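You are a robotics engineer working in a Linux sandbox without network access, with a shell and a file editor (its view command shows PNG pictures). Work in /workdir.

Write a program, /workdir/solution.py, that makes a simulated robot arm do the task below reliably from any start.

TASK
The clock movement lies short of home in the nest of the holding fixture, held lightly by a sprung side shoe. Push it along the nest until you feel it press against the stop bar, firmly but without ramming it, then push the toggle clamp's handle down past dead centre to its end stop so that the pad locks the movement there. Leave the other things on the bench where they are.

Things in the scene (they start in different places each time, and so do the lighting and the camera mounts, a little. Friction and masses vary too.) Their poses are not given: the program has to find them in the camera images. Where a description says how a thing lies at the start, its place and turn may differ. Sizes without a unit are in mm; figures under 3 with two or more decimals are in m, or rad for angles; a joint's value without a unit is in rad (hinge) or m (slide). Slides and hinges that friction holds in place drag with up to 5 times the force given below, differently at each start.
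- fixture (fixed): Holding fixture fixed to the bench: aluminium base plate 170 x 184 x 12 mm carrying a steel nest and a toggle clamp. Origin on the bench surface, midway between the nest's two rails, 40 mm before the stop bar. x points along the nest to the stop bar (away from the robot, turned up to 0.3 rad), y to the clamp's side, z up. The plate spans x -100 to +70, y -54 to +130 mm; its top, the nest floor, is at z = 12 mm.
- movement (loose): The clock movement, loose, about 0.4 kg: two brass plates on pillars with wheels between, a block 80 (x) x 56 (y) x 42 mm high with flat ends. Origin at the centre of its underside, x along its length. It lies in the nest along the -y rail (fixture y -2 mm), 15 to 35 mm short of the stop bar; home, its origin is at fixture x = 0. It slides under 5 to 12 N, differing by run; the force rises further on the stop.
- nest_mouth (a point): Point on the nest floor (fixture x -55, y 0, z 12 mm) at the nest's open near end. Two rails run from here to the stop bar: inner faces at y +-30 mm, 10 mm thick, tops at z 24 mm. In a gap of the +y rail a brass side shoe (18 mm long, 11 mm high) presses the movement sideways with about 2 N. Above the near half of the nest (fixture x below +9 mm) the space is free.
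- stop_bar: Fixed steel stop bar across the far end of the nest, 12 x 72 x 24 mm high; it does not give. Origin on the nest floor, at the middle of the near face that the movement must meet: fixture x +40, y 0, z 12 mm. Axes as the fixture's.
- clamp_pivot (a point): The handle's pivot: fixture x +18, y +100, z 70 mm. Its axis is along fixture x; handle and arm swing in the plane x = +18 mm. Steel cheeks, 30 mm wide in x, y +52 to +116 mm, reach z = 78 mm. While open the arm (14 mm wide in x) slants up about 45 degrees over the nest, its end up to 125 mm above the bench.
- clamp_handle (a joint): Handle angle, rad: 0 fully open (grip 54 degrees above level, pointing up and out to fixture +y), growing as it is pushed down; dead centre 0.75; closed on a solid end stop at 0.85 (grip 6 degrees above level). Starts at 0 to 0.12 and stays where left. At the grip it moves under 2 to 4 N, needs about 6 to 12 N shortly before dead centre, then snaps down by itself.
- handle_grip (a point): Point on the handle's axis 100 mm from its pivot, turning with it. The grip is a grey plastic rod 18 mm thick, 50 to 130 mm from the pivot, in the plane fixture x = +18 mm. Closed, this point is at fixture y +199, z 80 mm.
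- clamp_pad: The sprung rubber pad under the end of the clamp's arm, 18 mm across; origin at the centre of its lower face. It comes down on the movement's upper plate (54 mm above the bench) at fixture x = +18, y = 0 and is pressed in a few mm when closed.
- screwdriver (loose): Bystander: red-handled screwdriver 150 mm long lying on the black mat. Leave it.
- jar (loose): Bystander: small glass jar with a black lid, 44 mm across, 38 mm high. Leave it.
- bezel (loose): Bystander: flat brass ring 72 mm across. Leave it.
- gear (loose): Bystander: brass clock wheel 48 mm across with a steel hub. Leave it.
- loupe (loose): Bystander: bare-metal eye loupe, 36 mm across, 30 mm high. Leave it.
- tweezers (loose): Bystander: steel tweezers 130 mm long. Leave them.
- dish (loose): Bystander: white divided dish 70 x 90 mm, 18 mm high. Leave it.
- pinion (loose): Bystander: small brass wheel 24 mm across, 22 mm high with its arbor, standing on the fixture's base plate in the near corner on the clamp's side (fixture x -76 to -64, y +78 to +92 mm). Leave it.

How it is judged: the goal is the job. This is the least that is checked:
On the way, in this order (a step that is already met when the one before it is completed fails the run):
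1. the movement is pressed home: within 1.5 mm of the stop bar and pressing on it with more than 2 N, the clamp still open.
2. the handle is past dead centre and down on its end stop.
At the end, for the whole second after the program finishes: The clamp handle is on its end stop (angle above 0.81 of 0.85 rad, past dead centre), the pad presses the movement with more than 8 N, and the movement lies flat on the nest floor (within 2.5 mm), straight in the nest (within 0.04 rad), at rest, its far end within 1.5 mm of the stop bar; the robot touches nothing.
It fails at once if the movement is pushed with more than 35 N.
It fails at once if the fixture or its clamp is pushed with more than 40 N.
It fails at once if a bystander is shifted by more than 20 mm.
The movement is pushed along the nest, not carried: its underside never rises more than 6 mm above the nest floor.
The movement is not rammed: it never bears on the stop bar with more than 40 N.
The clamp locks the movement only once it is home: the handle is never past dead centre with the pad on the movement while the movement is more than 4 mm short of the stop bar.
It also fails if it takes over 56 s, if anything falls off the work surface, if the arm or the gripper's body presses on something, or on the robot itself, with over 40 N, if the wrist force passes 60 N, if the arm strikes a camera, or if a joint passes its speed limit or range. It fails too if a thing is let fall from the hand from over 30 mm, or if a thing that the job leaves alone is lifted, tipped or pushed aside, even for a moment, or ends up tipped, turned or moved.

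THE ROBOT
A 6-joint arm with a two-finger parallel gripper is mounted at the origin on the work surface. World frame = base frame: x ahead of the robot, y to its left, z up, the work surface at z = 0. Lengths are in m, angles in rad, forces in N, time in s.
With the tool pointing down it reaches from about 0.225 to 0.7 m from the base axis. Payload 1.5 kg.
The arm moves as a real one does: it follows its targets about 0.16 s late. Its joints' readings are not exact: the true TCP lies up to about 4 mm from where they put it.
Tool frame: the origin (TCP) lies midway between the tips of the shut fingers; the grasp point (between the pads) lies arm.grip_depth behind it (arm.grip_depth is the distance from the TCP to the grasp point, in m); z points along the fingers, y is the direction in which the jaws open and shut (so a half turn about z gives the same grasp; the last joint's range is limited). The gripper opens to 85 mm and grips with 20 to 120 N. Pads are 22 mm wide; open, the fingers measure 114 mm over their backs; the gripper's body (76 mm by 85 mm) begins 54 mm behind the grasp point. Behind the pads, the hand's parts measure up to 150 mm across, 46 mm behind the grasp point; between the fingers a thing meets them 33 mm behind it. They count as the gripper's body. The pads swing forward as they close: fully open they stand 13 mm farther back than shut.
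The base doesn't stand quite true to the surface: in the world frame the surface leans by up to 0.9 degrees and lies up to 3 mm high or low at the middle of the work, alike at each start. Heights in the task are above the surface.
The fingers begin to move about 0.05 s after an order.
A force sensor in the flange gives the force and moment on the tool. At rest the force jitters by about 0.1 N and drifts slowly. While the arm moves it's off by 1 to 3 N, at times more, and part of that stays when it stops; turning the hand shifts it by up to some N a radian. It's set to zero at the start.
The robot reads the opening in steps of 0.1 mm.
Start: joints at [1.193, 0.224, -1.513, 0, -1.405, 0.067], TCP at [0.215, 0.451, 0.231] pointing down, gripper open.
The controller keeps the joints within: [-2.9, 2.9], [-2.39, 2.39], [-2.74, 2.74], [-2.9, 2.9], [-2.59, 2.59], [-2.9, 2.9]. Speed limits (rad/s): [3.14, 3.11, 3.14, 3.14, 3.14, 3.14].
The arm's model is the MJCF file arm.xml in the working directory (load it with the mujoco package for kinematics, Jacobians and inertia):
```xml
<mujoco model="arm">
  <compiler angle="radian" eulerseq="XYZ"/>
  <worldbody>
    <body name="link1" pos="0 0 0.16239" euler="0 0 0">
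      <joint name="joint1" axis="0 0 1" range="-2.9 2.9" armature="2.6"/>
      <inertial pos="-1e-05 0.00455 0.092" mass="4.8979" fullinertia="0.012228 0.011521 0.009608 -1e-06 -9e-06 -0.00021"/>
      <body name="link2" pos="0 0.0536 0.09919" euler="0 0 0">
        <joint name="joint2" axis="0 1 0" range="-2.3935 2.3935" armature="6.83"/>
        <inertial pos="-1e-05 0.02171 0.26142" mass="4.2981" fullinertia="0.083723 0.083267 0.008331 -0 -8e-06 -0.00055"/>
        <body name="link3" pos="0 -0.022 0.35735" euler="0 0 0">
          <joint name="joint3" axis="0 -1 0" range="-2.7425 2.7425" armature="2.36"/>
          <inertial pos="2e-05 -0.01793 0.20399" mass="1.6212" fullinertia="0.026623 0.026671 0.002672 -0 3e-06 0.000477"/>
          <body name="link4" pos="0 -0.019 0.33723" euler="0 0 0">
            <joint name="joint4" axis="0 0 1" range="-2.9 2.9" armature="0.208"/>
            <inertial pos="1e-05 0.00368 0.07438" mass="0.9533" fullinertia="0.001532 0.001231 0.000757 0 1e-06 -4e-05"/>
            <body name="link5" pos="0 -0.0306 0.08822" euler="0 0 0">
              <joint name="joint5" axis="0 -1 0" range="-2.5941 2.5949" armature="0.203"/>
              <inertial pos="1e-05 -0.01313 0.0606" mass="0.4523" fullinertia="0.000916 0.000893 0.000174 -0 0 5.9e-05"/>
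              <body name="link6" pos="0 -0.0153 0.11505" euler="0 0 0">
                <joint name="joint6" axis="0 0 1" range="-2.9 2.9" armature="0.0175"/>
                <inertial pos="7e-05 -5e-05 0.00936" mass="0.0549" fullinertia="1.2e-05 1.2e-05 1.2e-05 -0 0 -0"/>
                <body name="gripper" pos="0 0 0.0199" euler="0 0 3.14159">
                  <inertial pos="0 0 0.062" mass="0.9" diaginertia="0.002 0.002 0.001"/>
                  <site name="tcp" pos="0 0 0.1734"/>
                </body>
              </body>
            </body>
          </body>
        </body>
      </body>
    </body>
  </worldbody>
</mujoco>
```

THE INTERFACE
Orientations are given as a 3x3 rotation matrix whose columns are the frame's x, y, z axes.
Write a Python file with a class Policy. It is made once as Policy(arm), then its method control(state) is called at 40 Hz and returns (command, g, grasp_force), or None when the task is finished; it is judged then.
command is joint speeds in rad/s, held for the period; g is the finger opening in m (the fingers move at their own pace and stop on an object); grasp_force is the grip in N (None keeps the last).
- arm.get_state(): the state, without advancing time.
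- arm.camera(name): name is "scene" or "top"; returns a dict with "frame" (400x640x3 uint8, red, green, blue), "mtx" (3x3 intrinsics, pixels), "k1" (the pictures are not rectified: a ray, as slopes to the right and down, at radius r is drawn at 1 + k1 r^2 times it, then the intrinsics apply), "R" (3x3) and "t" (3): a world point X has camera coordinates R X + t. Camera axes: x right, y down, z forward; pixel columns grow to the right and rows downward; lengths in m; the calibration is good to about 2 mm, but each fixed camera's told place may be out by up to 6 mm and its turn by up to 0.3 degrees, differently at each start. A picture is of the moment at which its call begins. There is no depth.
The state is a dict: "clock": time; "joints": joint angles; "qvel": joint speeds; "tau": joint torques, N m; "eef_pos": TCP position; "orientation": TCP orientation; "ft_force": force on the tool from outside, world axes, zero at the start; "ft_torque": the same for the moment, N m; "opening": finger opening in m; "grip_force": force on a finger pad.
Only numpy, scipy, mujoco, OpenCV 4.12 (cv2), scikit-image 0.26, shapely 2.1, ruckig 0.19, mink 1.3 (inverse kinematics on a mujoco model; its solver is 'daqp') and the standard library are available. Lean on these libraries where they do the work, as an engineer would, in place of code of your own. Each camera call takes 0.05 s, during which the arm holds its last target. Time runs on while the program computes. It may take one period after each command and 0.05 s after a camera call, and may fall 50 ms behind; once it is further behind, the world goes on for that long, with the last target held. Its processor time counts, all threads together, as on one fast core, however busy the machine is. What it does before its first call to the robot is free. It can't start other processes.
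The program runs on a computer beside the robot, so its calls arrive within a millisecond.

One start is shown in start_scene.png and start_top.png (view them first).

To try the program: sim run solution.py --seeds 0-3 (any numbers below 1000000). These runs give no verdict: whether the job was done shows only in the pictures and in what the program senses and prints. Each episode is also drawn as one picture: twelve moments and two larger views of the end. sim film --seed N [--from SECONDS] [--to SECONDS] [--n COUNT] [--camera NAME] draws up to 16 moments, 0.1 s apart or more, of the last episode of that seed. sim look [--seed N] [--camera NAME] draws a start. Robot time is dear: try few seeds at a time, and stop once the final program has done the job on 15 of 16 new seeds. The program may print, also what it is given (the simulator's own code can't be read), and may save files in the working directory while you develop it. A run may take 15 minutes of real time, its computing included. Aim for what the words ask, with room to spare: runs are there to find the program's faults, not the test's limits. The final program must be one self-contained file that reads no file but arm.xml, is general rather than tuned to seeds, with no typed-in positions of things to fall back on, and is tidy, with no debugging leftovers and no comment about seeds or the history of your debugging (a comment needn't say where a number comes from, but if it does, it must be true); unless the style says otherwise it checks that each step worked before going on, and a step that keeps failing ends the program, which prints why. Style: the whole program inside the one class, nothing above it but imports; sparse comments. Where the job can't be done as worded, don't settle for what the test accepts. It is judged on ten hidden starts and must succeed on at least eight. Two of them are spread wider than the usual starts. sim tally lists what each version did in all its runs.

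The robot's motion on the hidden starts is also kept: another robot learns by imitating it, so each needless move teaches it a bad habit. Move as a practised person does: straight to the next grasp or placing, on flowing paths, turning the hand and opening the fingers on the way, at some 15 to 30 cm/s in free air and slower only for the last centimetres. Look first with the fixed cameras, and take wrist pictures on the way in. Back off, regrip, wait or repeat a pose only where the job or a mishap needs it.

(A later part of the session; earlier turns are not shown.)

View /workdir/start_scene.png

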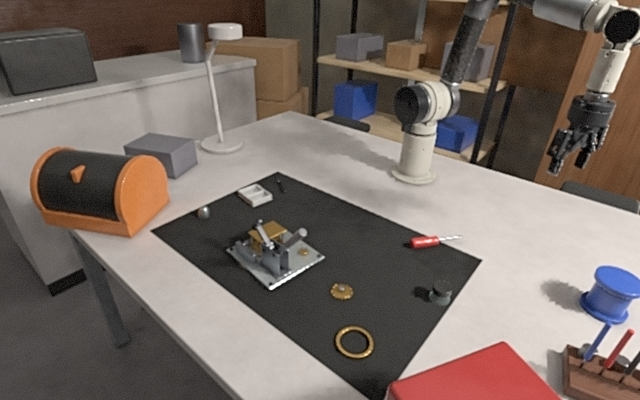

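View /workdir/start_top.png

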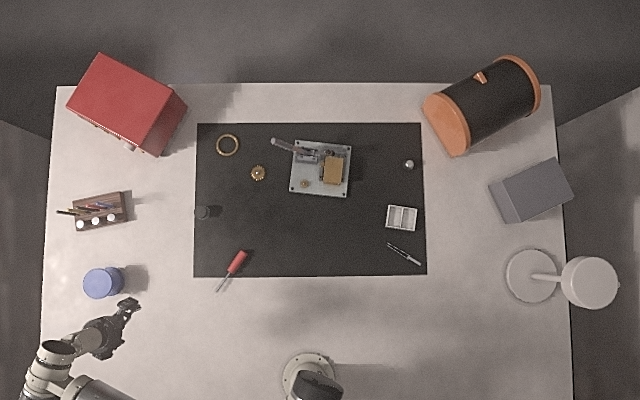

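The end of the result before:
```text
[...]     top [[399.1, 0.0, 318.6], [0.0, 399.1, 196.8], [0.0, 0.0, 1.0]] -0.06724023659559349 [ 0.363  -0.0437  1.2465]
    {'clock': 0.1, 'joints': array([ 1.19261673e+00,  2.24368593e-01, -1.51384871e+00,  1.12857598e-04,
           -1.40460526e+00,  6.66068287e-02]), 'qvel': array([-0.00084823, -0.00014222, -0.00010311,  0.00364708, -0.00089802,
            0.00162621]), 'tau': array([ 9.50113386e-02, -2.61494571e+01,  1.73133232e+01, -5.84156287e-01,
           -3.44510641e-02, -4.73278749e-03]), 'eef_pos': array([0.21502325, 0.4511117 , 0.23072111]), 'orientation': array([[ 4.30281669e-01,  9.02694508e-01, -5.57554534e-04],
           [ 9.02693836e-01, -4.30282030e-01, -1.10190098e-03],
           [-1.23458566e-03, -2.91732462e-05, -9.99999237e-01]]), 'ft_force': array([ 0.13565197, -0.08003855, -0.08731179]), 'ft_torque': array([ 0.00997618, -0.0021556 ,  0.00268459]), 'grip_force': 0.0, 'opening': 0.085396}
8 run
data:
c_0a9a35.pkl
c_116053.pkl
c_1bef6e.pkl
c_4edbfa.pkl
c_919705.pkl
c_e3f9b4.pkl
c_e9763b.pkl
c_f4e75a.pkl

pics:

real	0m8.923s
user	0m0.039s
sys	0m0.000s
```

```bash
cd /workdir; cat > crops.py <<'E'
import pickle,glob,cv2,numpy as np
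def proj(c,X):
    p=(np.atleast_2d(X)@c['R'].T+c['t']);s=p[:,:2]/p[:,2:];s=s*(1+c['k1']*(s**2).sum(1,keepdims=True))
    return s@c['mtx'][:2,:2].T+c['mtx'][:2,2]
for n in ('top','scene'):
    T=[]
    for f in sorted(glob.glob('data/c_*.pkl'))[:8]:
        c=pickle.load(open(f,'rb'))[n]
        u,v=proj(c,[0.56,-0.02,0.03])[0].astype(int)
        T.append(cv2.resize(c['frame'][v-65:v+65,u-80:u+80,::-1],None,fx=3,fy=3,interpolation=cv2.INTER_CUBIC))
    cv2.imwrite(f'pics/crop_{n}.png',np.vstack([np.hstack(T[:4]),np.hstack(T[4:])]))
d=pickle.load(open('data/c_0a9a35.pkl','rb'))
a=cv2.resize(d['top']['frame'][120:210,255:365,::-1],None,fx=8,fy=8,interpolation=cv2.INTER_CUBIC)
b=cv2.resize(d['scene']['frame'][205:295,220:330,::-1],None,fx=8,fy=8,interpolation=cv2.INTER_CUBIC)
cv2.imwrite('pics/big.png',np.hstack([a,b]))
E
python3 crops.py
```

View /workdir/pics/crop_top.png

View /workdir/pics/crop_scene.png

View /workdir/pics/big.png

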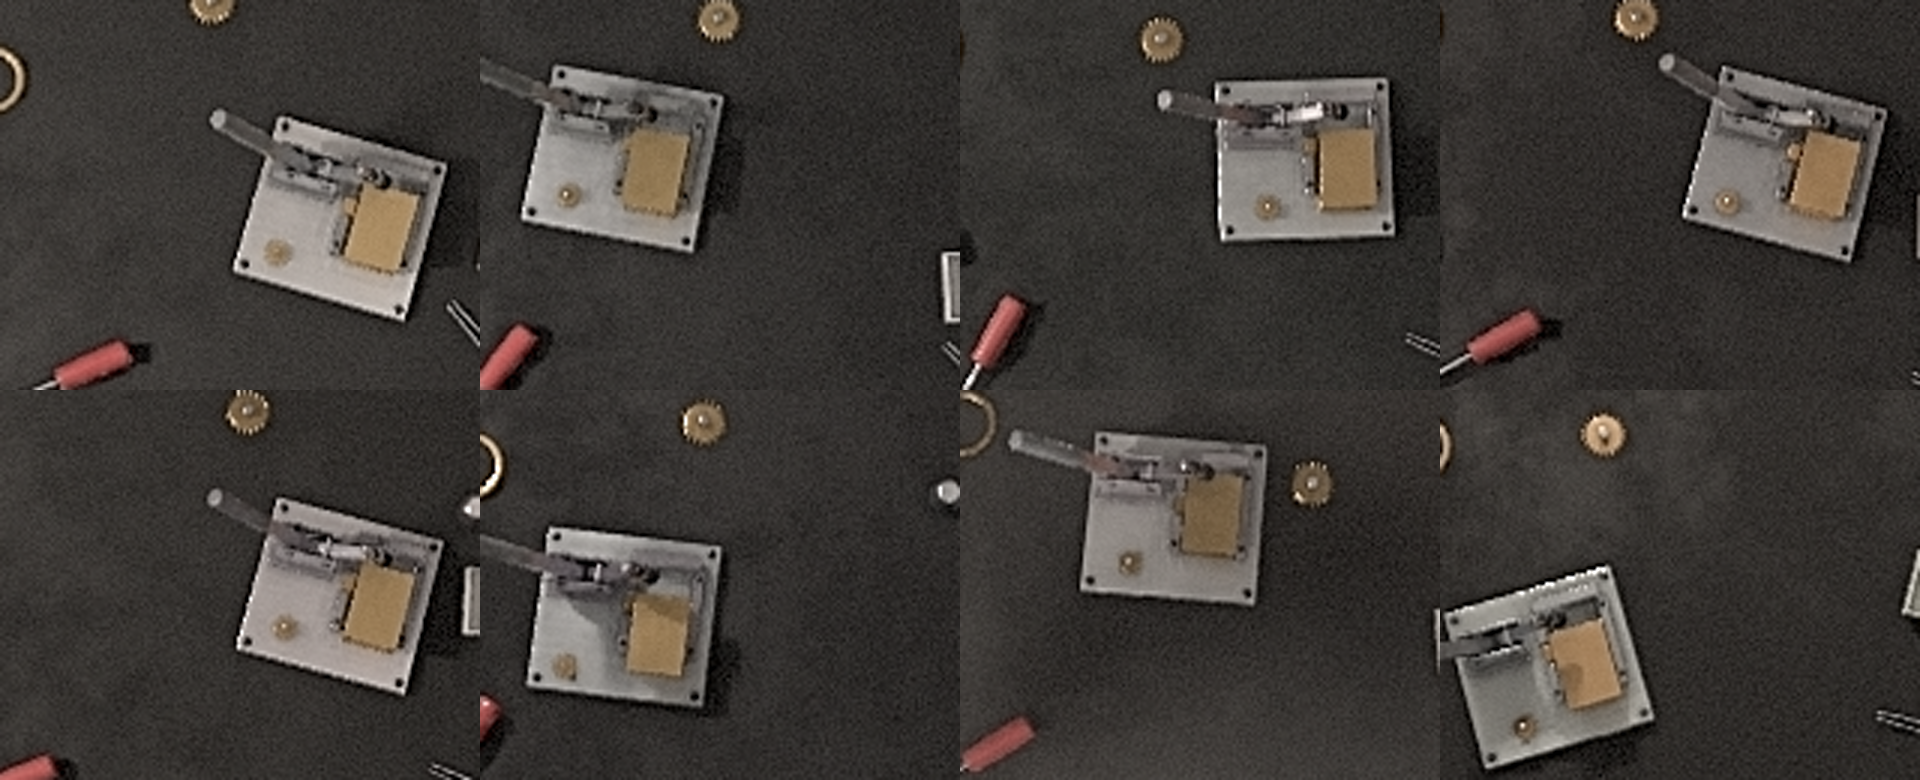

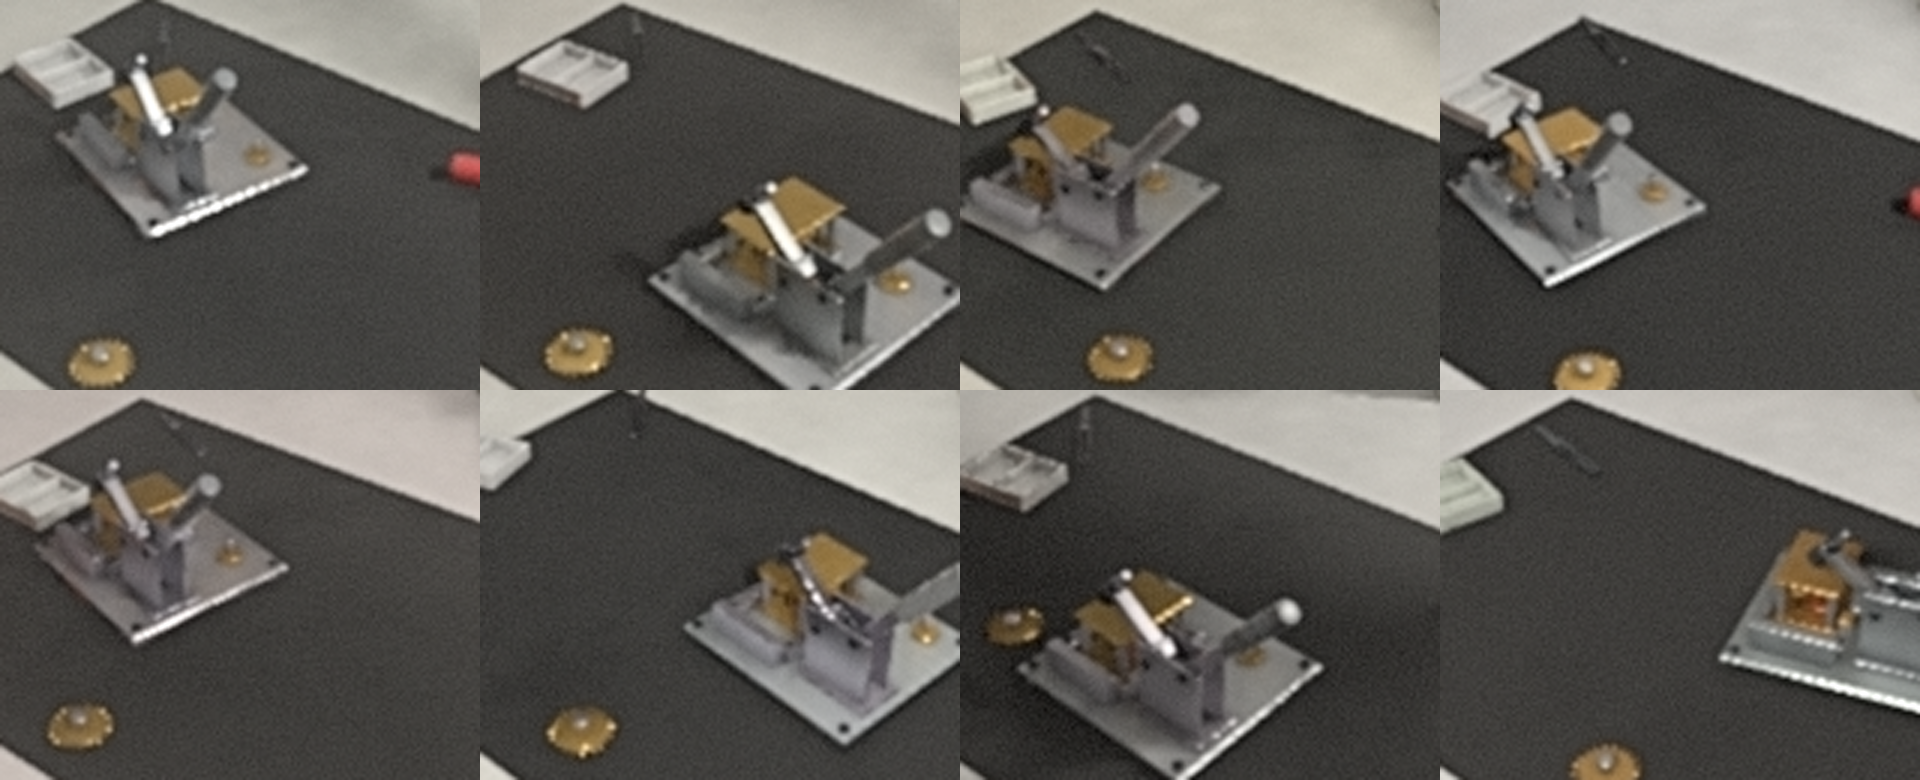

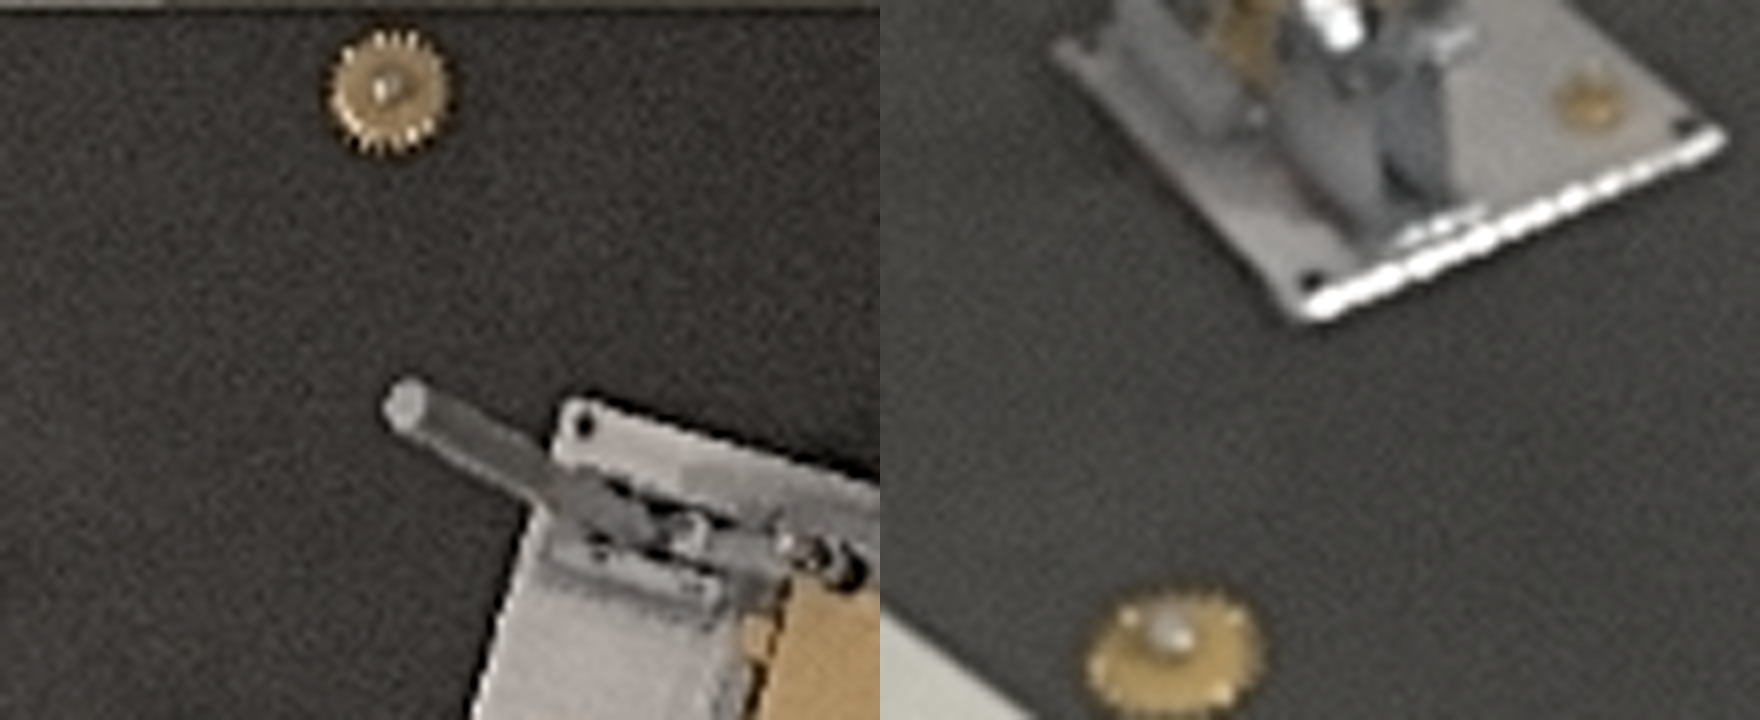

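```bash
cd /workdir; cat > p1.py <<'E'
import pickle,glob,cv2,numpy as np,time
from scipy.optimize import minimize
from scipy.ndimage import map_coordinates
def proj(c,X):
    p=(X@c['R'].T+c['t']);s=p[...,:2]/p[...,2:];s=s*(1+c['k1']*(s**2).sum(-1,keepdims=True))
    return s@c['mtx'][:2,:2].T+c['mtx'][:2,2]
def W(pose,P):
    c,s=np.cos(pose[2]),np.sin(pose[2])
    return P@np.array([[c,s,0],[-s,c,0],[0,0,1]])+[pose[0],pose[1],0]
def rect(c,img,pose,xs,ys,z):
    X,Y=np.meshgrid(xs,ys,indexing='ij');uv=proj(c,W(pose,np.dstack([X,Y,X*0+z]))).astype('f4')
    return cv2.remap(img,uv[...,0],uv[...,1],cv2.INTER_CUBIC)
def coarse(c):
    g=np.log(c['frame'].astype('f4').mean(2)+10);h=.004
    best=(-9,)
    xs=np.arange(.2,.85,h);ys=np.arange(-.4,.4,h)
    im=rect(c,g,(0,0,0),xs,ys,.012)
    a=np.arange(-40,41)*h;X,Y=np.meshgrid(a,a,indexing='ij')
    for yaw in np.arange(-.6,.61,.04):
        x=np.cos(yaw)*X+np.sin(yaw)*Y;y=-np.sin(yaw)*X+np.cos(yaw)*Y
        d=np.maximum(abs(x)-.085,abs(y)-.092)
        i=(d<0)&(d>-.012);o=(d>0)&(d<.012)
        r=cv2.matchTemplate(im,(i/i.sum()-o/o.sum()).astype('f4'),cv2.TM_CCORR)
        k=np.unravel_index(r.argmax(),r.shape)
        if r[k]>best[0]:best=(r[k],xs[k[0]+40],ys[k[1]+40],yaw)
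    s,x,y,yaw=best
    o=W((x,y,yaw),np.array([.015,-.038,0]))
    return s,np.array([o[0],o[1],yaw]),g
t=np.linspace(.05,.95,40)[:,None]
C=np.array([[-.1,-.054,.012],[.07,-.054,.012],[.07,.13,.012],[-.1,.13,.012]])
E=np.vstack([C[i]+t*(C[(i+1)%4]-C[i]) for i in range(4)]);N=np.repeat([[0,-1,0],[1,0,0],[0,1,0],[-1,0,0]],40,0)
T=[];S=[]
for f in sorted(glob.glob('data/c_*.pkl'))[:8]:
    d=pickle.load(open(f,'rb'));c=d['top'];t0=time.time()
    s,p,g=coarse(c);g=c['frame'].astype('f4').mean(2)
    sm=lambda P:map_coordinates(g,proj(c,P).T[::-1],order=1)
    r=minimize(lambda q:-(sm(W(q*[1e-3,1e-3,.01],E-.003*N))-sm(W(q*[1e-3,1e-3,.01],E+.003*N))).mean(),p/[1e-3,1e-3,.01],method='Nelder-Mead',options=dict(initial_simplex=p/[1e-3,1e-3,.01]+np.vstack([np.zeros(3),2*np.eye(3)]),xatol=.05,fatol=.05))
    p2=r.x*[1e-3,1e-3,.01];print(f,s,p,p2,time.time()-t0)
    for L,cc in((T,c),(S,d['scene'])):
        im=rect(cc,cc['frame'][...,::-1].copy(),p2,np.arange(.1,-.13,-.0005),np.arange(.16,-.08,-.0005),.012)
        cv2.rectangle(im,(60,60),(428,400),(0,255,0),1);L.append(im)
cv2.imwrite('pics/r_top.png',np.vstack([np.hstack(T[:4]),np.hstack(T[4:])]))
cv2.imwrite('pics/r_scene.png',np.vstack([np.hstack(S[:4]),np.hstack(S[4:])]))
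m=np.mean(T,0).mean(2)
for (r,c) in((78,78),(78,410),(382,78),(382,410)):
    w=m[r-12:r+13,c-12:c+13];w=np.clip(np.median(w)-10-w,0,None);yy,xx=np.mgrid[r-12:r+13,c-12:c+13]
    print(100-.5*(w*yy).sum()/w.sum(),160-.5*(w*xx).sum()/w.sum())
E
python3 p1.py
```

View /workdir/pics/r_top.png

View /workdir/pics/r_scene.png

```text
data/c_0a9a35.pkl 1.3261967 [ 0.54391432 -0.16066544 -0.28      ] [ 0.54373138 -0.1605532  -0.29457452] 0.04378461837768555
data/c_116053.pkl 1.1680965 [ 0.61275432  0.04809559 -0.16      ] [ 0.61269474  0.04680695 -0.16365055] 0.031148910522460938
data/c_1bef6e.pkl 1.1275945 [ 0.6245076  -0.16536976  0.04      ] [ 0.62314719 -0.16319082  0.0476942 ] 0.036408424377441406
data/c_4edbfa.pkl 1.1658051 [ 0.60553737 -0.16847638 -0.24      ] [ 0.60714457 -0.16955904 -0.25032699] 0.037947893142700195
data/c_919705.pkl 1.2609551 [ 0.56153737 -0.16447638 -0.24      ] [ 0.56036692 -0.16285387 -0.25851924] 0.030084609985351562
data/c_e3f9b4.pkl 1.2378213 [ 0.54634307  0.04447759 -0.12      ] [ 0.54442561  0.04334092 -0.13521214] 0.031828880310058594
data/c_e9763b.pkl 0.95999146 [ 0.64791527 -0.02707719 -0.08      ] [ 0.64961252 -0.02717715 -0.07535619] 0.03207516670227051
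data/c_f4e75a.pkl 1.2453654 [0.50891735 0.09162523 0.28      ] [0.50752187 0.08969006 0.26992995] 0.030716419219970703
60.412616140239685 119.64522292513081
60.08055821633688 -45.41361634249665
-89.74333256714027 119.4161468978499
-89.73835402540493 -45.505202301540976
```

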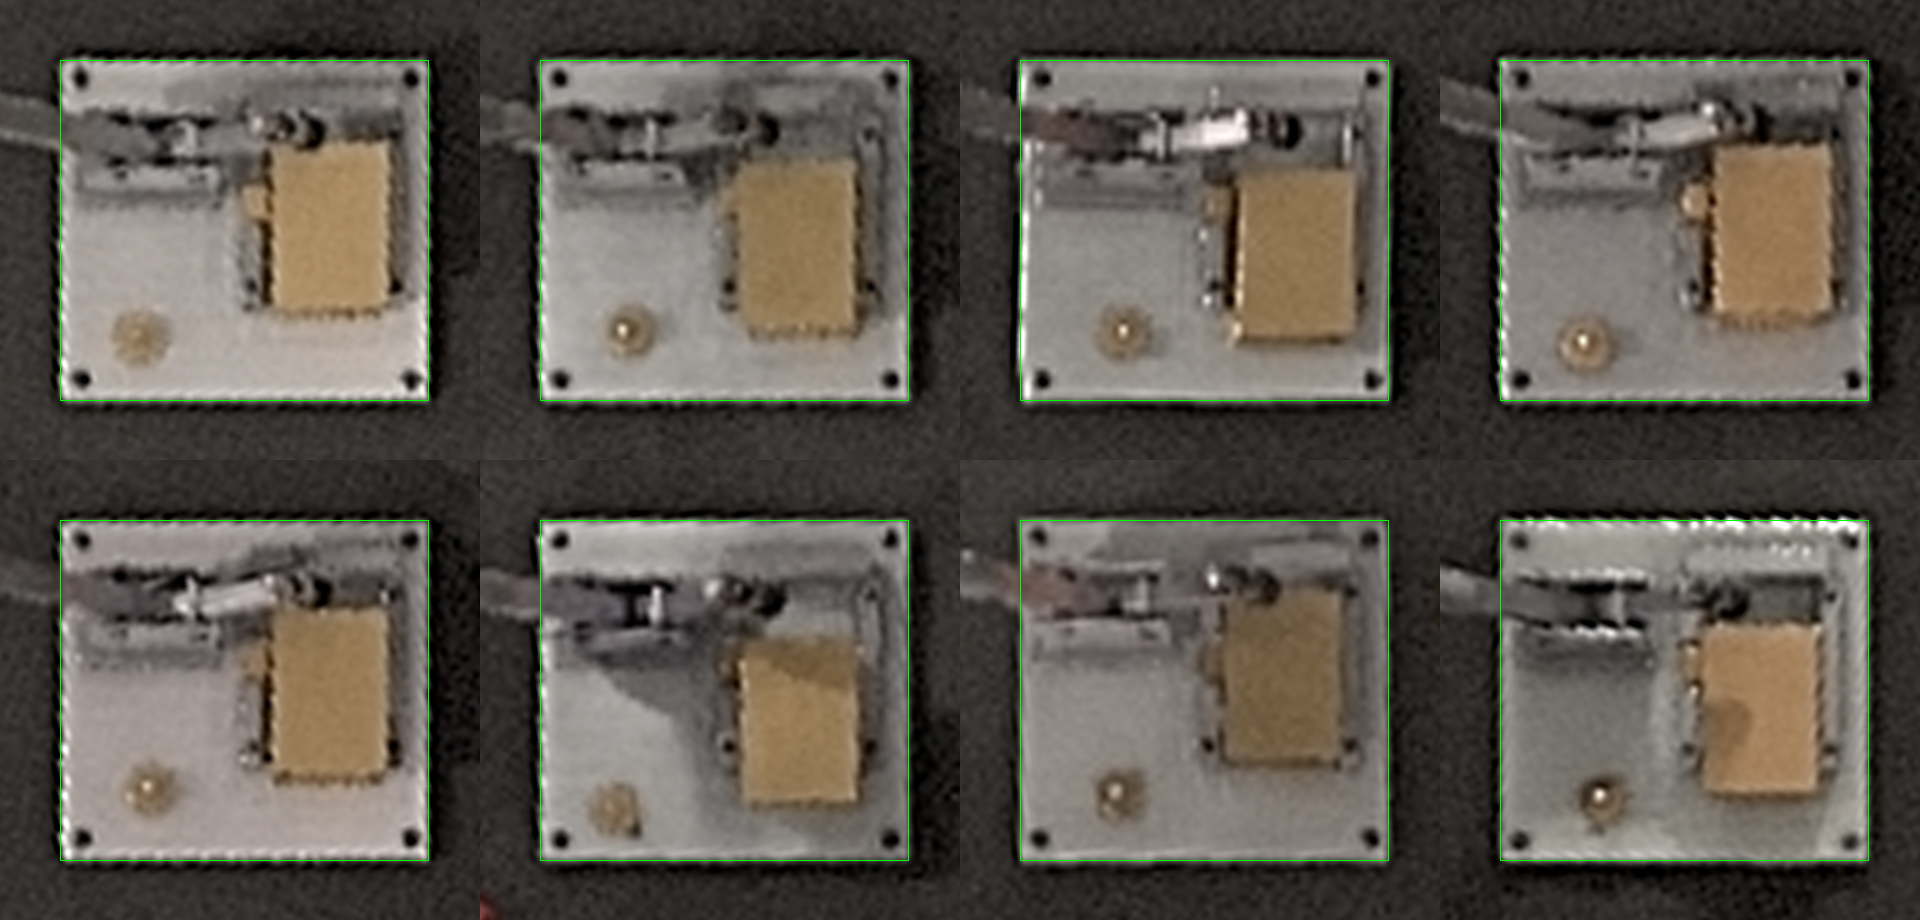

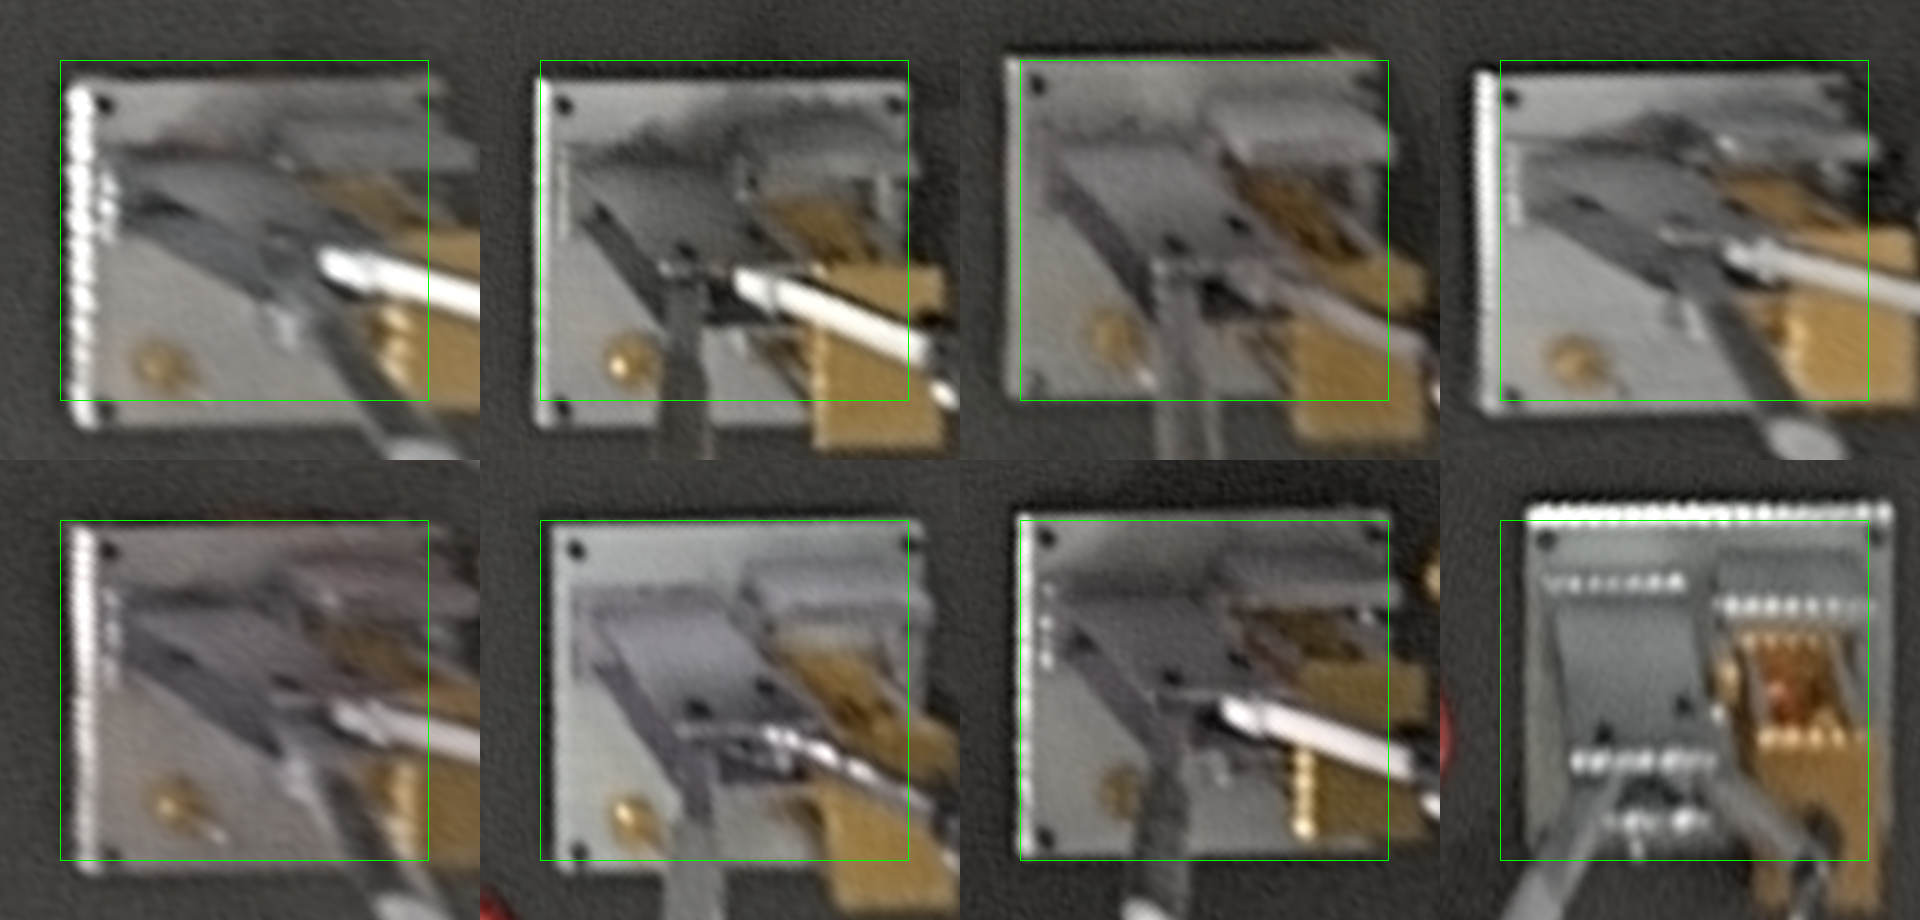

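```bash
cd /workdir; cat > solution.py <<'E'
import cv2
import mink
import mujoco
import numpy as np
import ruckig
from scipy.interpolate import BSpline
from scipy.ndimage import map_coordinates
from scipy.optimize import minimize
from scipy.spatial.transform import Rotation, Slerp


class Policy:
    """Pushes the movement home with the shut fingertips, then presses the toggle clamp shut."""

    class Failure(Exception):
        pass

    DT = 0.025

    # Geometry in the fixture's frame.
    PLATE_CENTRE = np.array([-0.015, 0.038, 0.012])
    PLATE_HALF = np.array([0.085, 0.092, 0.0])
    SCREW_INSET = 0.010
    MOVEMENT_HALF = np.array([0.040, 0.028, 0.0])
    MOVEMENT_Y, MOVEMENT_TOP = -0.002, 0.054
    PIVOT = np.array([0.018, 0.100, 0.070])
    OPEN_SLOPE, HANDLE_STOP, GRIP_RADIUS = np.radians(54), 0.85, 0.009

    TIP_HALF = np.array([0.011, 0.008])
    TILT = np.radians(10)
    PUSH_HEIGHT = 0.026
    LEVER = 0.105
    FREE_SPEED = 0.28

    def __init__(self, arm):
        self.arm = arm
        model = mujoco.MjModel.from_xml_path("arm.xml")
        self.config = mink.Configuration(model)
        self.task = mink.FrameTask("tcp", "site", position_cost=1.0, orientation_cost=0.2, lm_damping=1e-3)
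        speeds = {model.joint(i).name: 2.0 for i in range(model.njnt)}
        self.limits = [mink.ConfigurationLimit(model), mink.VelocityLimit(model, speeds)]
        self.steps = self.job()

    def control(self, state):
        self.state = state
        try:
            return next(self.steps), 0.0, 60.0
        except StopIteration:
            return None
        except self.Failure as why:
            print("Stopped:", why)
            return None

    def job(self):
        gap = self.look()
        self.config.update(self.state["joints"])
        self.goal = self.tip()
        self.attitude = Rotation.from_matrix(self.axes.T @ self.state["orientation"])
        yield from self.reach_movement(gap)
        yield from self.push_home(gap)
        yield from self.reach_handle()
        yield from self.close_clamp()
        yield from self.withdraw()

    # Vision. A pose is the plate centre's world x, y and the fixture's yaw.

    @staticmethod
    def turn(yaw):
        return Rotation.from_rotvec([0, 0, yaw]).as_matrix()

    @staticmethod
    def sample(cam, image, points):
        p = points @ cam["R"].T + cam["t"]
        slope = p[..., :2] / p[..., 2:]
        slope = slope * (1 + cam["k1"] * (slope ** 2).sum(-1, keepdims=True))
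        uv = slope @ cam["mtx"][:2, :2].T + cam["mtx"][:2, 2]
        return map_coordinates(image, [uv[..., 1], uv[..., 0]], order=1, mode="nearest")

    @staticmethod
    def outline(half, n=30):
        """Points along a centred rectangle's sides, and their outward normals."""
        normals = np.repeat([[1.0, 0, 0], [0, 1, 0], [-1, 0, 0], [0, -1, 0]], n, axis=0)
        along = np.cross([0, 0, 1], normals) * np.tile(np.linspace(-0.9, 0.9, n), 4)[:, None]
        return (normals + along) * half, normals

    def place(self, pose, points):
        return points @ self.turn(pose[2]).T + [pose[0], pose[1], self.PLATE_CENTRE[2]]

    def search_plate(self, cam):
        cell, n = 0.004, 36
        grid = np.stack(np.meshgrid(np.arange(0.15, 0.92, cell), np.arange(-0.48, 0.48, cell),
                                    self.PLATE_CENTRE[2], indexing="ij"), -1)[:, :, 0]
        bench = self.sample(cam, cam["grey"], grid)
        window = grid[:2 * n + 1, :2 * n + 1] - grid[n, n]
        found = []
        for yaw in np.arange(-0.7, 0.71, 0.05):
            beyond = (np.abs(window @ self.turn(yaw)) - self.PLATE_HALF)[..., :2].max(-1)
            rim, mat = (beyond < 0) & (beyond > -0.012), (beyond > 0) & (beyond < 0.012)
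            match = cv2.matchTemplate(bench, np.float32(rim / rim.sum() - mat / mat.sum()), cv2.TM_CCORR)
            _, score, _, (col, row) = cv2.minMaxLoc(match)
            found.append((score, *grid[row + n, col + n, :2], yaw))
        return np.array(max(found)[1:])

    def plate_score(self, cam, pose, shifts):
        """Contrast of the plate's rim and corner screws, for each world shift of the pose."""
        def grey(points):
            return self.sample(cam, cam["grey"], self.place(pose, points) + shifts[:, None])

        rim, normals = self.outline(self.PLATE_HALF)
        eye = (cam["eye"] - self.place(pose, np.zeros(3))) @ self.turn(pose[2])
        clean = normals @ eye < 0.35 * eye[2]  # a side face in view blurs its edge
        rim, normals = rim[clean], normals[clean]
        edges = np.tanh(grey(rim - 0.003 * normals) - grey(rim + 0.003 * normals)).mean(1)
        screws = (self.PLATE_HALF - self.SCREW_INSET) * [[1, 1, 0], [1, -1, 0], [-1, 1, 0], [-1, -1, 0]]
        screws = screws + [0, 0, 0.001]
        around = np.min([grey(screws + 0.0065 * d) for d in np.unique(self.outline(1)[1], axis=0)], axis=0)
        return edges + np.clip(around - grey(screws), 0, 1).mean(1)

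    def fit_plate(self, cam, pose, reach):
        steps = np.arange(-reach, reach + 1e-6, 0.002)
        shifts = np.stack(np.meshgrid(steps, steps, 0.0), -1).reshape(-1, 3)
        pose = pose + shifts[self.plate_score(cam, pose, shifts).argmax()]
        scale = np.array([0.001, 0.001, 0.01 * (reach < 0.01)])
        fit = minimize(lambda d: -self.plate_score(cam, pose + d * scale, np.zeros((1, 3)))[0], np.zeros(3),
                       method="Nelder-Mead", options={"initial_simplex": 1.5 * np.eye(4, 3), "xatol": 0.1, "fatol": 0.01})
        return pose + fit.x * scale, -fit.fun

    def find_gap(self, cam, pose):
        """Slides the outline of the brass top plate along the nest."""
        rgb = cam["frame"].astype(np.float32)
        brass = rgb[..., 0] - rgb[..., 2]
        gaps = np.arange(0.0, 0.06, 0.0005)
        rim, normals = self.outline(self.MOVEMENT_HALF)
        centres = np.outer(gaps, [-1, 0, 0]) + [0, self.MOVEMENT_Y, self.MOVEMENT_TOP] - self.PLATE_CENTRE
        inner, outer = (self.sample(cam, brass, self.place(pose, centres[:, None] + rim + d * normals))
                        for d in (-0.003, 0.003))
        score = (inner - outer).mean(1)
        return gaps[score.argmax()], score.max()

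    def picture(self, name):
        cam = dict(self.arm.camera(name))
        cam["grey"] = np.log(cam["frame"].astype(np.float32).mean(2) + 10)
        cam["eye"] = -cam["R"].T @ cam["t"]
        return cam

    def look(self):
        """Sets the fixture's frame and returns how far the movement lies short of home."""
        for _ in range(3):
            top = self.picture("top")
            pose, plate_seen = self.fit_plate(top, self.search_plate(top), 0.004)
            gap, movement_seen = self.find_gap(top, pose)
            if plate_seen > 0.6 and movement_seen > 8:
                break
        else:
            raise self.Failure("the top camera does not show the fixture and the movement")
        scene = self.picture("scene")
        scene_pose, scene_seen = self.fit_plate(scene, pose, 0.028)
        views = [(top, pose, 0.0045)] + [(scene, scene_pose, 0.004)] * int(scene_seen > 0.5)

        # The point nearest to both lines of sight and to the nominal plate height.
        weight = np.diag([0, 0, 0.003 ** -2])
        moment = weight @ self.PLATE_CENTRE
        for cam, seen, sigma in views:
            centre = self.place(seen, np.zeros(3))
            ray = (centre - cam["eye"]) / np.linalg.norm(centre - cam["eye"])
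            across = (np.eye(3) - np.outer(ray, ray)) / sigma ** 2
            weight, moment = weight + across, moment + across @ centre
        self.axes = self.turn(pose[2])
        self.origin = np.linalg.solve(weight, moment) - self.axes @ self.PLATE_CENTRE
        self.dbg = (pose, scene_pose, plate_seen, movement_seen, scene_seen)
        return gap

    # Motion, all in the fixture's frame.

    def tip(self):
        return self.axes.T @ (self.state["eef_pos"] - self.origin)

    def force(self):
        return self.axes.T @ self.state["ft_force"]

    def servo(self, goal):
        self.goal = np.array(goal, float)
        rotation = mink.SO3.from_matrix(self.axes @ self.attitude.as_matrix())
        self.task.set_target(mink.SE3.from_rotation_and_translation(rotation, self.origin + self.axes @ self.goal))
        speeds = mink.solve_ik(self.config, [self.task], self.DT, "daqp", damping=1e-6, limits=self.limits)
        self.config.integrate_inplace(speeds, self.DT)
        return speeds

    def glide(self, points, end_speed=0.0, attitude=None, speed=FREE_SPEED):
        """Follows the B-spline that has the present goal and the points as its control polygon."""
        points = np.vstack([self.goal, points])
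        degree = min(3, len(points) - 1)
        knots = np.r_[[0] * degree, np.linspace(0, 1, len(points) - degree + 1), [1] * degree]
        curve = BSpline(knots, points, degree)
        u = np.linspace(0, 1, 400)
        length = np.r_[0, np.cumsum(np.linalg.norm(np.diff(curve(u), axis=0), axis=1))]
        turning = Slerp([0, 1], Rotation.concatenate([self.attitude, self.attitude if attitude is None else attitude]))
        law, timing = ruckig.InputParameter(1), ruckig.Trajectory(1)
        law.target_position, law.target_velocity = [length[-1]], [end_speed]
        law.max_velocity, law.max_acceleration, law.max_jerk = [speed], [0.6], [3.0]
        ruckig.Ruckig(1).calculate(law, timing)
        for t in np.linspace(0, timing.duration, int(np.ceil(timing.duration / self.DT)) + 1)[1:]:
            s = timing.at_time(t)[0][0]
            share = np.clip(s / (0.85 * length[-1]), 0, 1)
            self.attitude = turning(np.clip(share ** 2 * (3 - 2 * share), 0, 1))
            yield self.servo(curve(np.interp(s, length, u)))

    def reach_movement(self, gap):
        x = -gap - self.MOVEMENT_HALF[0] - self.TIP_HALF[0]
        y, z = self.MOVEMENT_Y, self.PUSH_HEIGHT
        leaning = Rotation.from_euler("xy", [np.pi, -self.TILT])
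        yield from self.glide([[x - 0.04, y + 0.06, 0.15], [x - 0.028, y, 0.07], [x - 0.024, y, z], [x - 0.014, y, z]],
                              end_speed=0.02, attitude=leaning)

    def push_home(self, gap):
        self.phase = "push"
        for i in range(400):
            v = 0.02 if self.goal[0] < -0.051 - 0.008 else 0.004
            if -self.force()[0] > 17:
                break
            yield self.servo(self.goal + [v * self.DT, 0, 0])
        for i in range(16):
            yield self.servo(self.goal)
        print("home tip", self.tip(), self.goal)
        self.origin = self.origin + self.axes[:, 0] * (self.tip()[0] + 0.051)
        self.goal[0] = -0.051

    def on_handle(self, angle):
        slope = self.OPEN_SLOPE - angle
        along, above = np.array([0, np.cos(slope), np.sin(slope)]), np.array([0, -np.sin(slope), np.cos(slope)])
        return self.PIVOT + self.LEVER * along + self.GRIP_RADIUS * above - [0, self.TIP_HALF[1], 0]

    def reach_handle(self):
        self.phase = "transit"
        here, start = self.goal, self.on_handle(-0.14)
        yield from self.glide([here + [-0.012, 0, 0.004], here + [-0.012, 0, 0.07], [-0.045, 0.05, 0.165],
                               self.on_handle(-0.4) + [0, 0, 0.008], start], end_speed=0.05)

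    def close_clamp(self):
        self.phase = "handle"
        a = -0.14
        while a < 0.97:
            a += (0.06 if a < 0.5 else 0.015) / self.LEVER * self.DT
            if np.linalg.norm(self.force()) > 18:
                break
            yield self.servo(self.on_handle(a))
        for i in range(12):
            yield self.servo(self.goal)

    def withdraw(self):
        self.phase = "away"
        yield from self.glide([self.goal + [0, 0, 0.05]])
        for i in range(8):
            yield self.servo(self.goal)
E
cat > tv.py <<'E'
import pickle,glob,numpy as np,time
from solution import Policy
np.set_printoptions(precision=4,suppress=True,linewidth=200)
class A:
    def camera(s,n): return s.d[n]
for f in sorted(glob.glob('data/c_*.pkl')):
    a=A();a.d=pickle.load(open(f,'rb'));p=Policy(a);t=time.time();g=p.look()
    print(f[7:13],'%.4f'%g,p.origin,p.dbg[0][2].round(3),(p.dbg[1]-p.dbg[0])[:2]@p.axes[:2,:2]*1e3,np.array(p.dbg[2:]),'%.2f'%(time.time()-t))
E
python3 tv.py
cat > mk.py <<'E'
s=open('solution.py').read()
s+='''

_P=Policy
import pickle,hashlib
class Policy(_P):
    def __init__(s,arm):
        super().__init__(arm); s.L=[]; s.cams={}
    def picture(s,n):
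        c=super().picture(n); s.cams.setdefault(n,{k:c[k] for k in ('frame','mtx','k1','R','t')}); return c
    def control(s,st):
        r=super().control(st)
        if hasattr(s,'goal'):
            s.L.append(np.r_[st['clock'],s.axes.T@st['eef_pos'],s.goal+s.axes.T@s.origin,s.force(),s.axes.T@s.origin,st['opening'],st['joints'],s.axes.T@st['ft_torque']])
        if r is None:
            h=hashlib.md5(s.cams['top']['t'].tobytes()).hexdigest()[:6]
            pickle.dump(s.cams,open(f'data/c_{h}.pkl','wb')); np.save(f'data/l_{h}.npy',np.array(s.L)); print('log',h,s.origin.round(4))
        return r
'''
open('dbg.py','w').write(s)
E
python3 -c "import matplotlib; print('mpl')"
```

```text
0a9a35 0.0210 [ 0.5436 -0.1606 -0.    ] -0.295 [-11.7629  -9.6598] [ 1.9237 21.5222  0.4386] 0.16
116053 0.0310 [0.6076 0.0482 0.0015] -0.165 [-11.6215  -1.1182] [ 1.8834 17.8656  0.6953] 0.16
1bef6e 0.0345 [ 0.6231 -0.1634  0.    ] 0.049 [-0.6706  2.9975] [ 1.8986 19.1943  0.3477] 0.09
4edbfa 0.0245 [ 0.6038 -0.1656 -0.0001] -0.247 [-7.0251  7.0279] [ 1.9017 18.7053  0.5217] 0.10
919705 0.0240 [ 0.5602 -0.1631 -0.    ] -0.255 [ -5.6145 -14.5852] [ 1.9356 20.2286  0.3737] 0.10
e3f9b4 0.0350 [0.5429 0.0402 0.0014] -0.133 [-4.7938 -7.7643] [ 1.9091 20.2765  0.5945] 0.10
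e9763b 0.0180 [ 0.6507 -0.0286 -0.0001] -0.077 [ 2.062  -1.7825] [ 1.8093 12.6543  0.7449] 0.12
f4e75a 0.0285 [ 0.5098  0.0827 -0.    ] 0.273 [  3.3933 -12.0497] [ 1.7995 21.9892  0.6816] 0.10
Traceback (most recent call last):
  File "<string>", line 1, in <module>
    import matplotlib; print('mpl')
    ^^^^^^^^^^^^^^^^^
ModuleNotFoundError: No module named 'matplotlib'
```

```bash
cd /workdir; cat > ov.py <<'E'
import pickle,glob,numpy as np,cv2,sys
from solution import Policy
class A:
    def camera(s,n): return s.d[n]
S=[]
k=int(sys.argv[1]) if len(sys.argv)>1 else 0
for f in sorted(glob.glob('data/c_*.pkl'))[k:k+8]:
    a=A();a.d=pickle.load(open(f,'rb'));p=Policy(a);g=p.look();c=a.d['scene']
    X,Y=np.meshgrid(np.arange(.115,-.115,-.0005),np.arange(.12,-.12,-.0005),indexing='ij')
    P=p.place(p.dbg[1],np.dstack([X,Y,0*X]))
    im=np.dstack([p.sample(c,c['frame'][...,i].astype('f4'),P) for i in (2,1,0)]).astype('u1').copy()
    cv2.rectangle(im,(56,60),(424,400),(0,255,0),1)
    for q in((76,80),(404,80),(76,380),(404,380)):cv2.circle(im,q,12,(0,0,255),1)
    S.append(im)
cv2.imwrite('pics/r_scene.png',np.vstack([np.hstack(S[:4]),np.hstack(S[4:])]))
E
python3 ov.py
```

View /workdir/pics/r_scene.png

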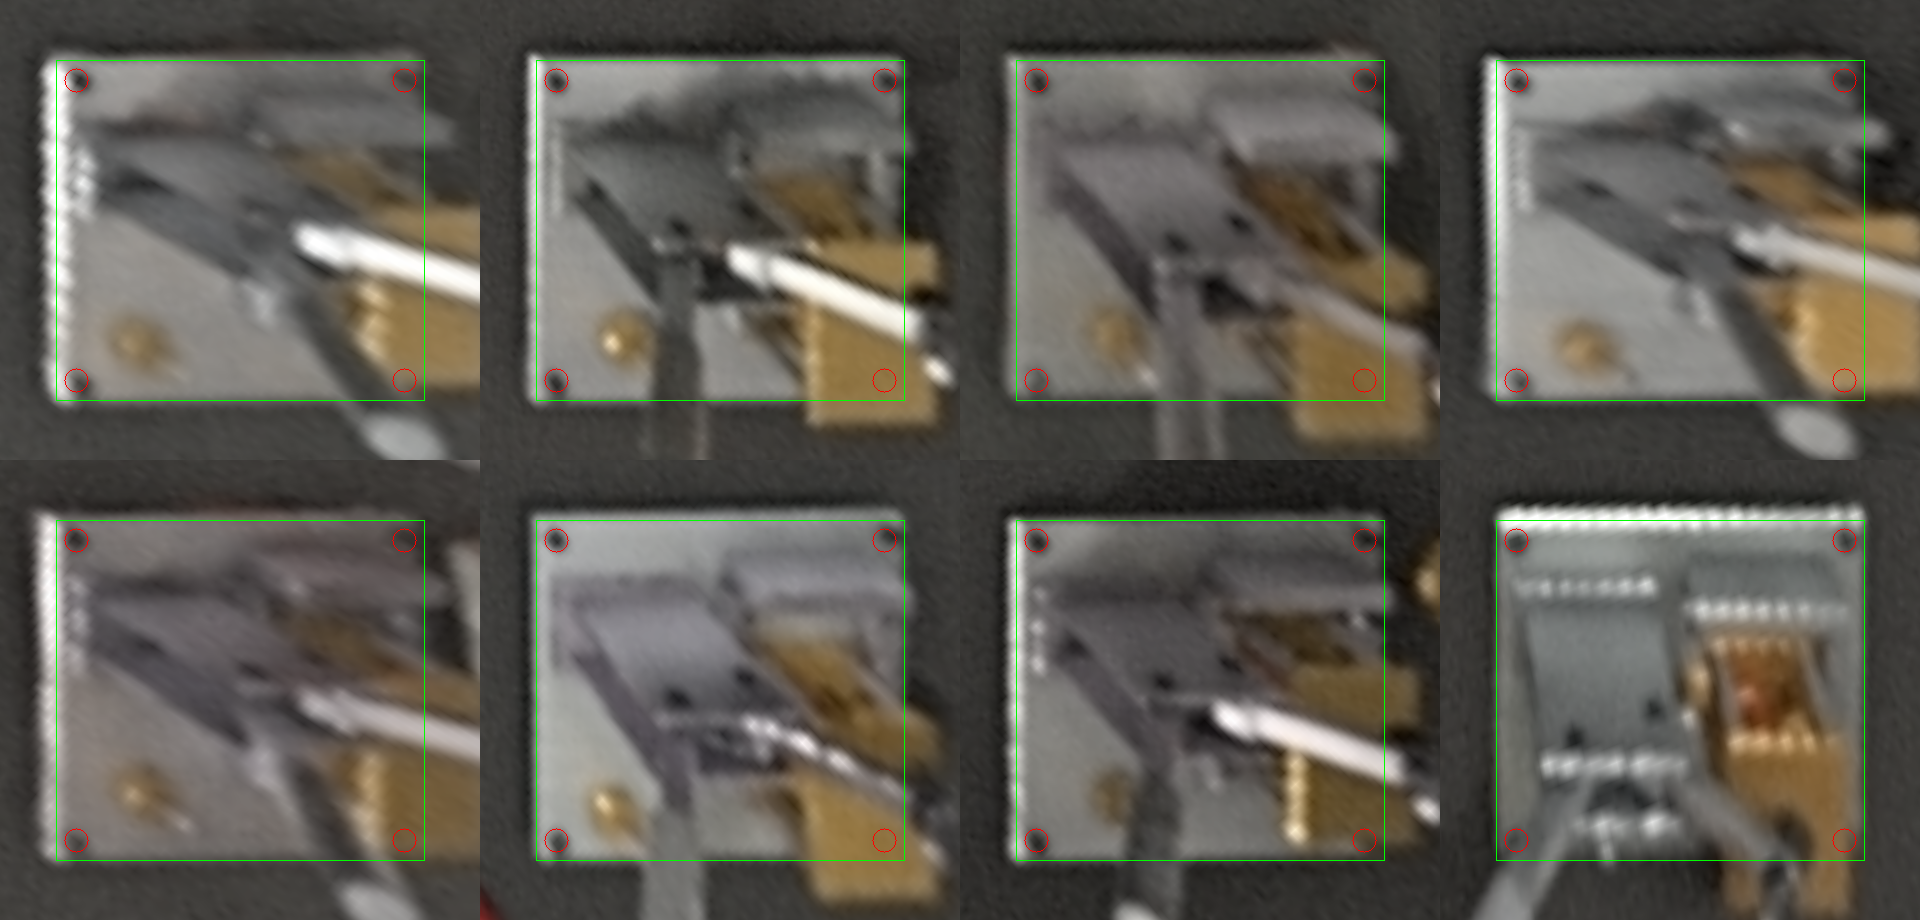

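```bash
cd /workdir; sed -i 's/scene_seen > 0.5/scene_seen > 0.25/' solution.py; python3 mk.py; sim run dbg.py --seeds 0-1; ls pics
cat > pl.py <<'E'
import numpy as np,cv2,sys
rows=[]
for h in sys.argv[1:]:
    L=np.load(f'data/l_{h}.npy');t=L[:,0];im=np.full((330,1800,3),255,'u1')
    X=lambda t_:(t_/t[-1]*1780+10).astype(int)
    for f in range(-30,31,5):
        y=int(200-f*5.5);cv2.line(im,(0,y),(1800,y),(0,0,0) if f==0 else (220,220,220));cv2.putText(im,str(f),(0,y),0,.4,(0,0,0))
    for s in range(int(t[-1])+1):
        x=int(s/t[-1]*1780+10);cv2.line(im,(x,0),(x,330),(220,220,220));cv2.putText(im,str(s),(x,325),0,.4,(0,0,0))
    v=np.linalg.norm(np.gradient(L[:,1:4],t,axis=0),axis=1)*100
    for y,c in((-L[:,7],(0,0,255)),(-L[:,8],(0,160,0)),(L[:,9],(255,0,0)),(v,(150,150,150))):
        cv2.polylines(im,[np.c_[X(t),200-y*5.5].astype('i4')],False,c,1,cv2.LINE_AA)
    cv2.putText(im,h+' red -Fx, green -Fy, blue Fz, grey cm/s',(40,15),0,.5,(0,0,0));rows.append(im)
cv2.imwrite('pics/plot.png',np.vstack(rows))
E
```

```text
seed 0: ran (14.1 s, 0.05 s of it while the program computed)
  peaks (forces smoothed over 0.04 s; joint_speed as a share of its limit): {'wrist_N': 42.03, 'joint_speed': 0.24}
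  printed:
    home tip [-0.04631043 -0.00192398  0.02607497] [-0.0409 -0.002   0.026 ]
    log 0a9a35 [ 0.5433 -0.1621  0.0023]
seed 1: ran (16.64 s, 0.07 s of it while the program computed)
  peaks (forces smoothed over 0.04 s; joint_speed as a share of its limit): {'wrist_N': 27.4, 'joint_speed': 0.23}
  printed:
    home tip [-0.0444546  -0.00226537  0.02628954] [-0.0428 -0.002   0.026 ]
    log f4e75a [ 0.516   0.0847 -0.    ]
seed 0 drawn, picture: /workdir/pics/film_10_0.png
seed 1 drawn, picture: /workdir/pics/film_10_1.png
2 run
big.png
crop_scene.png
crop_top.png
film_10_0.png
film_10_1.png
r_scene.png
r_top.png
```

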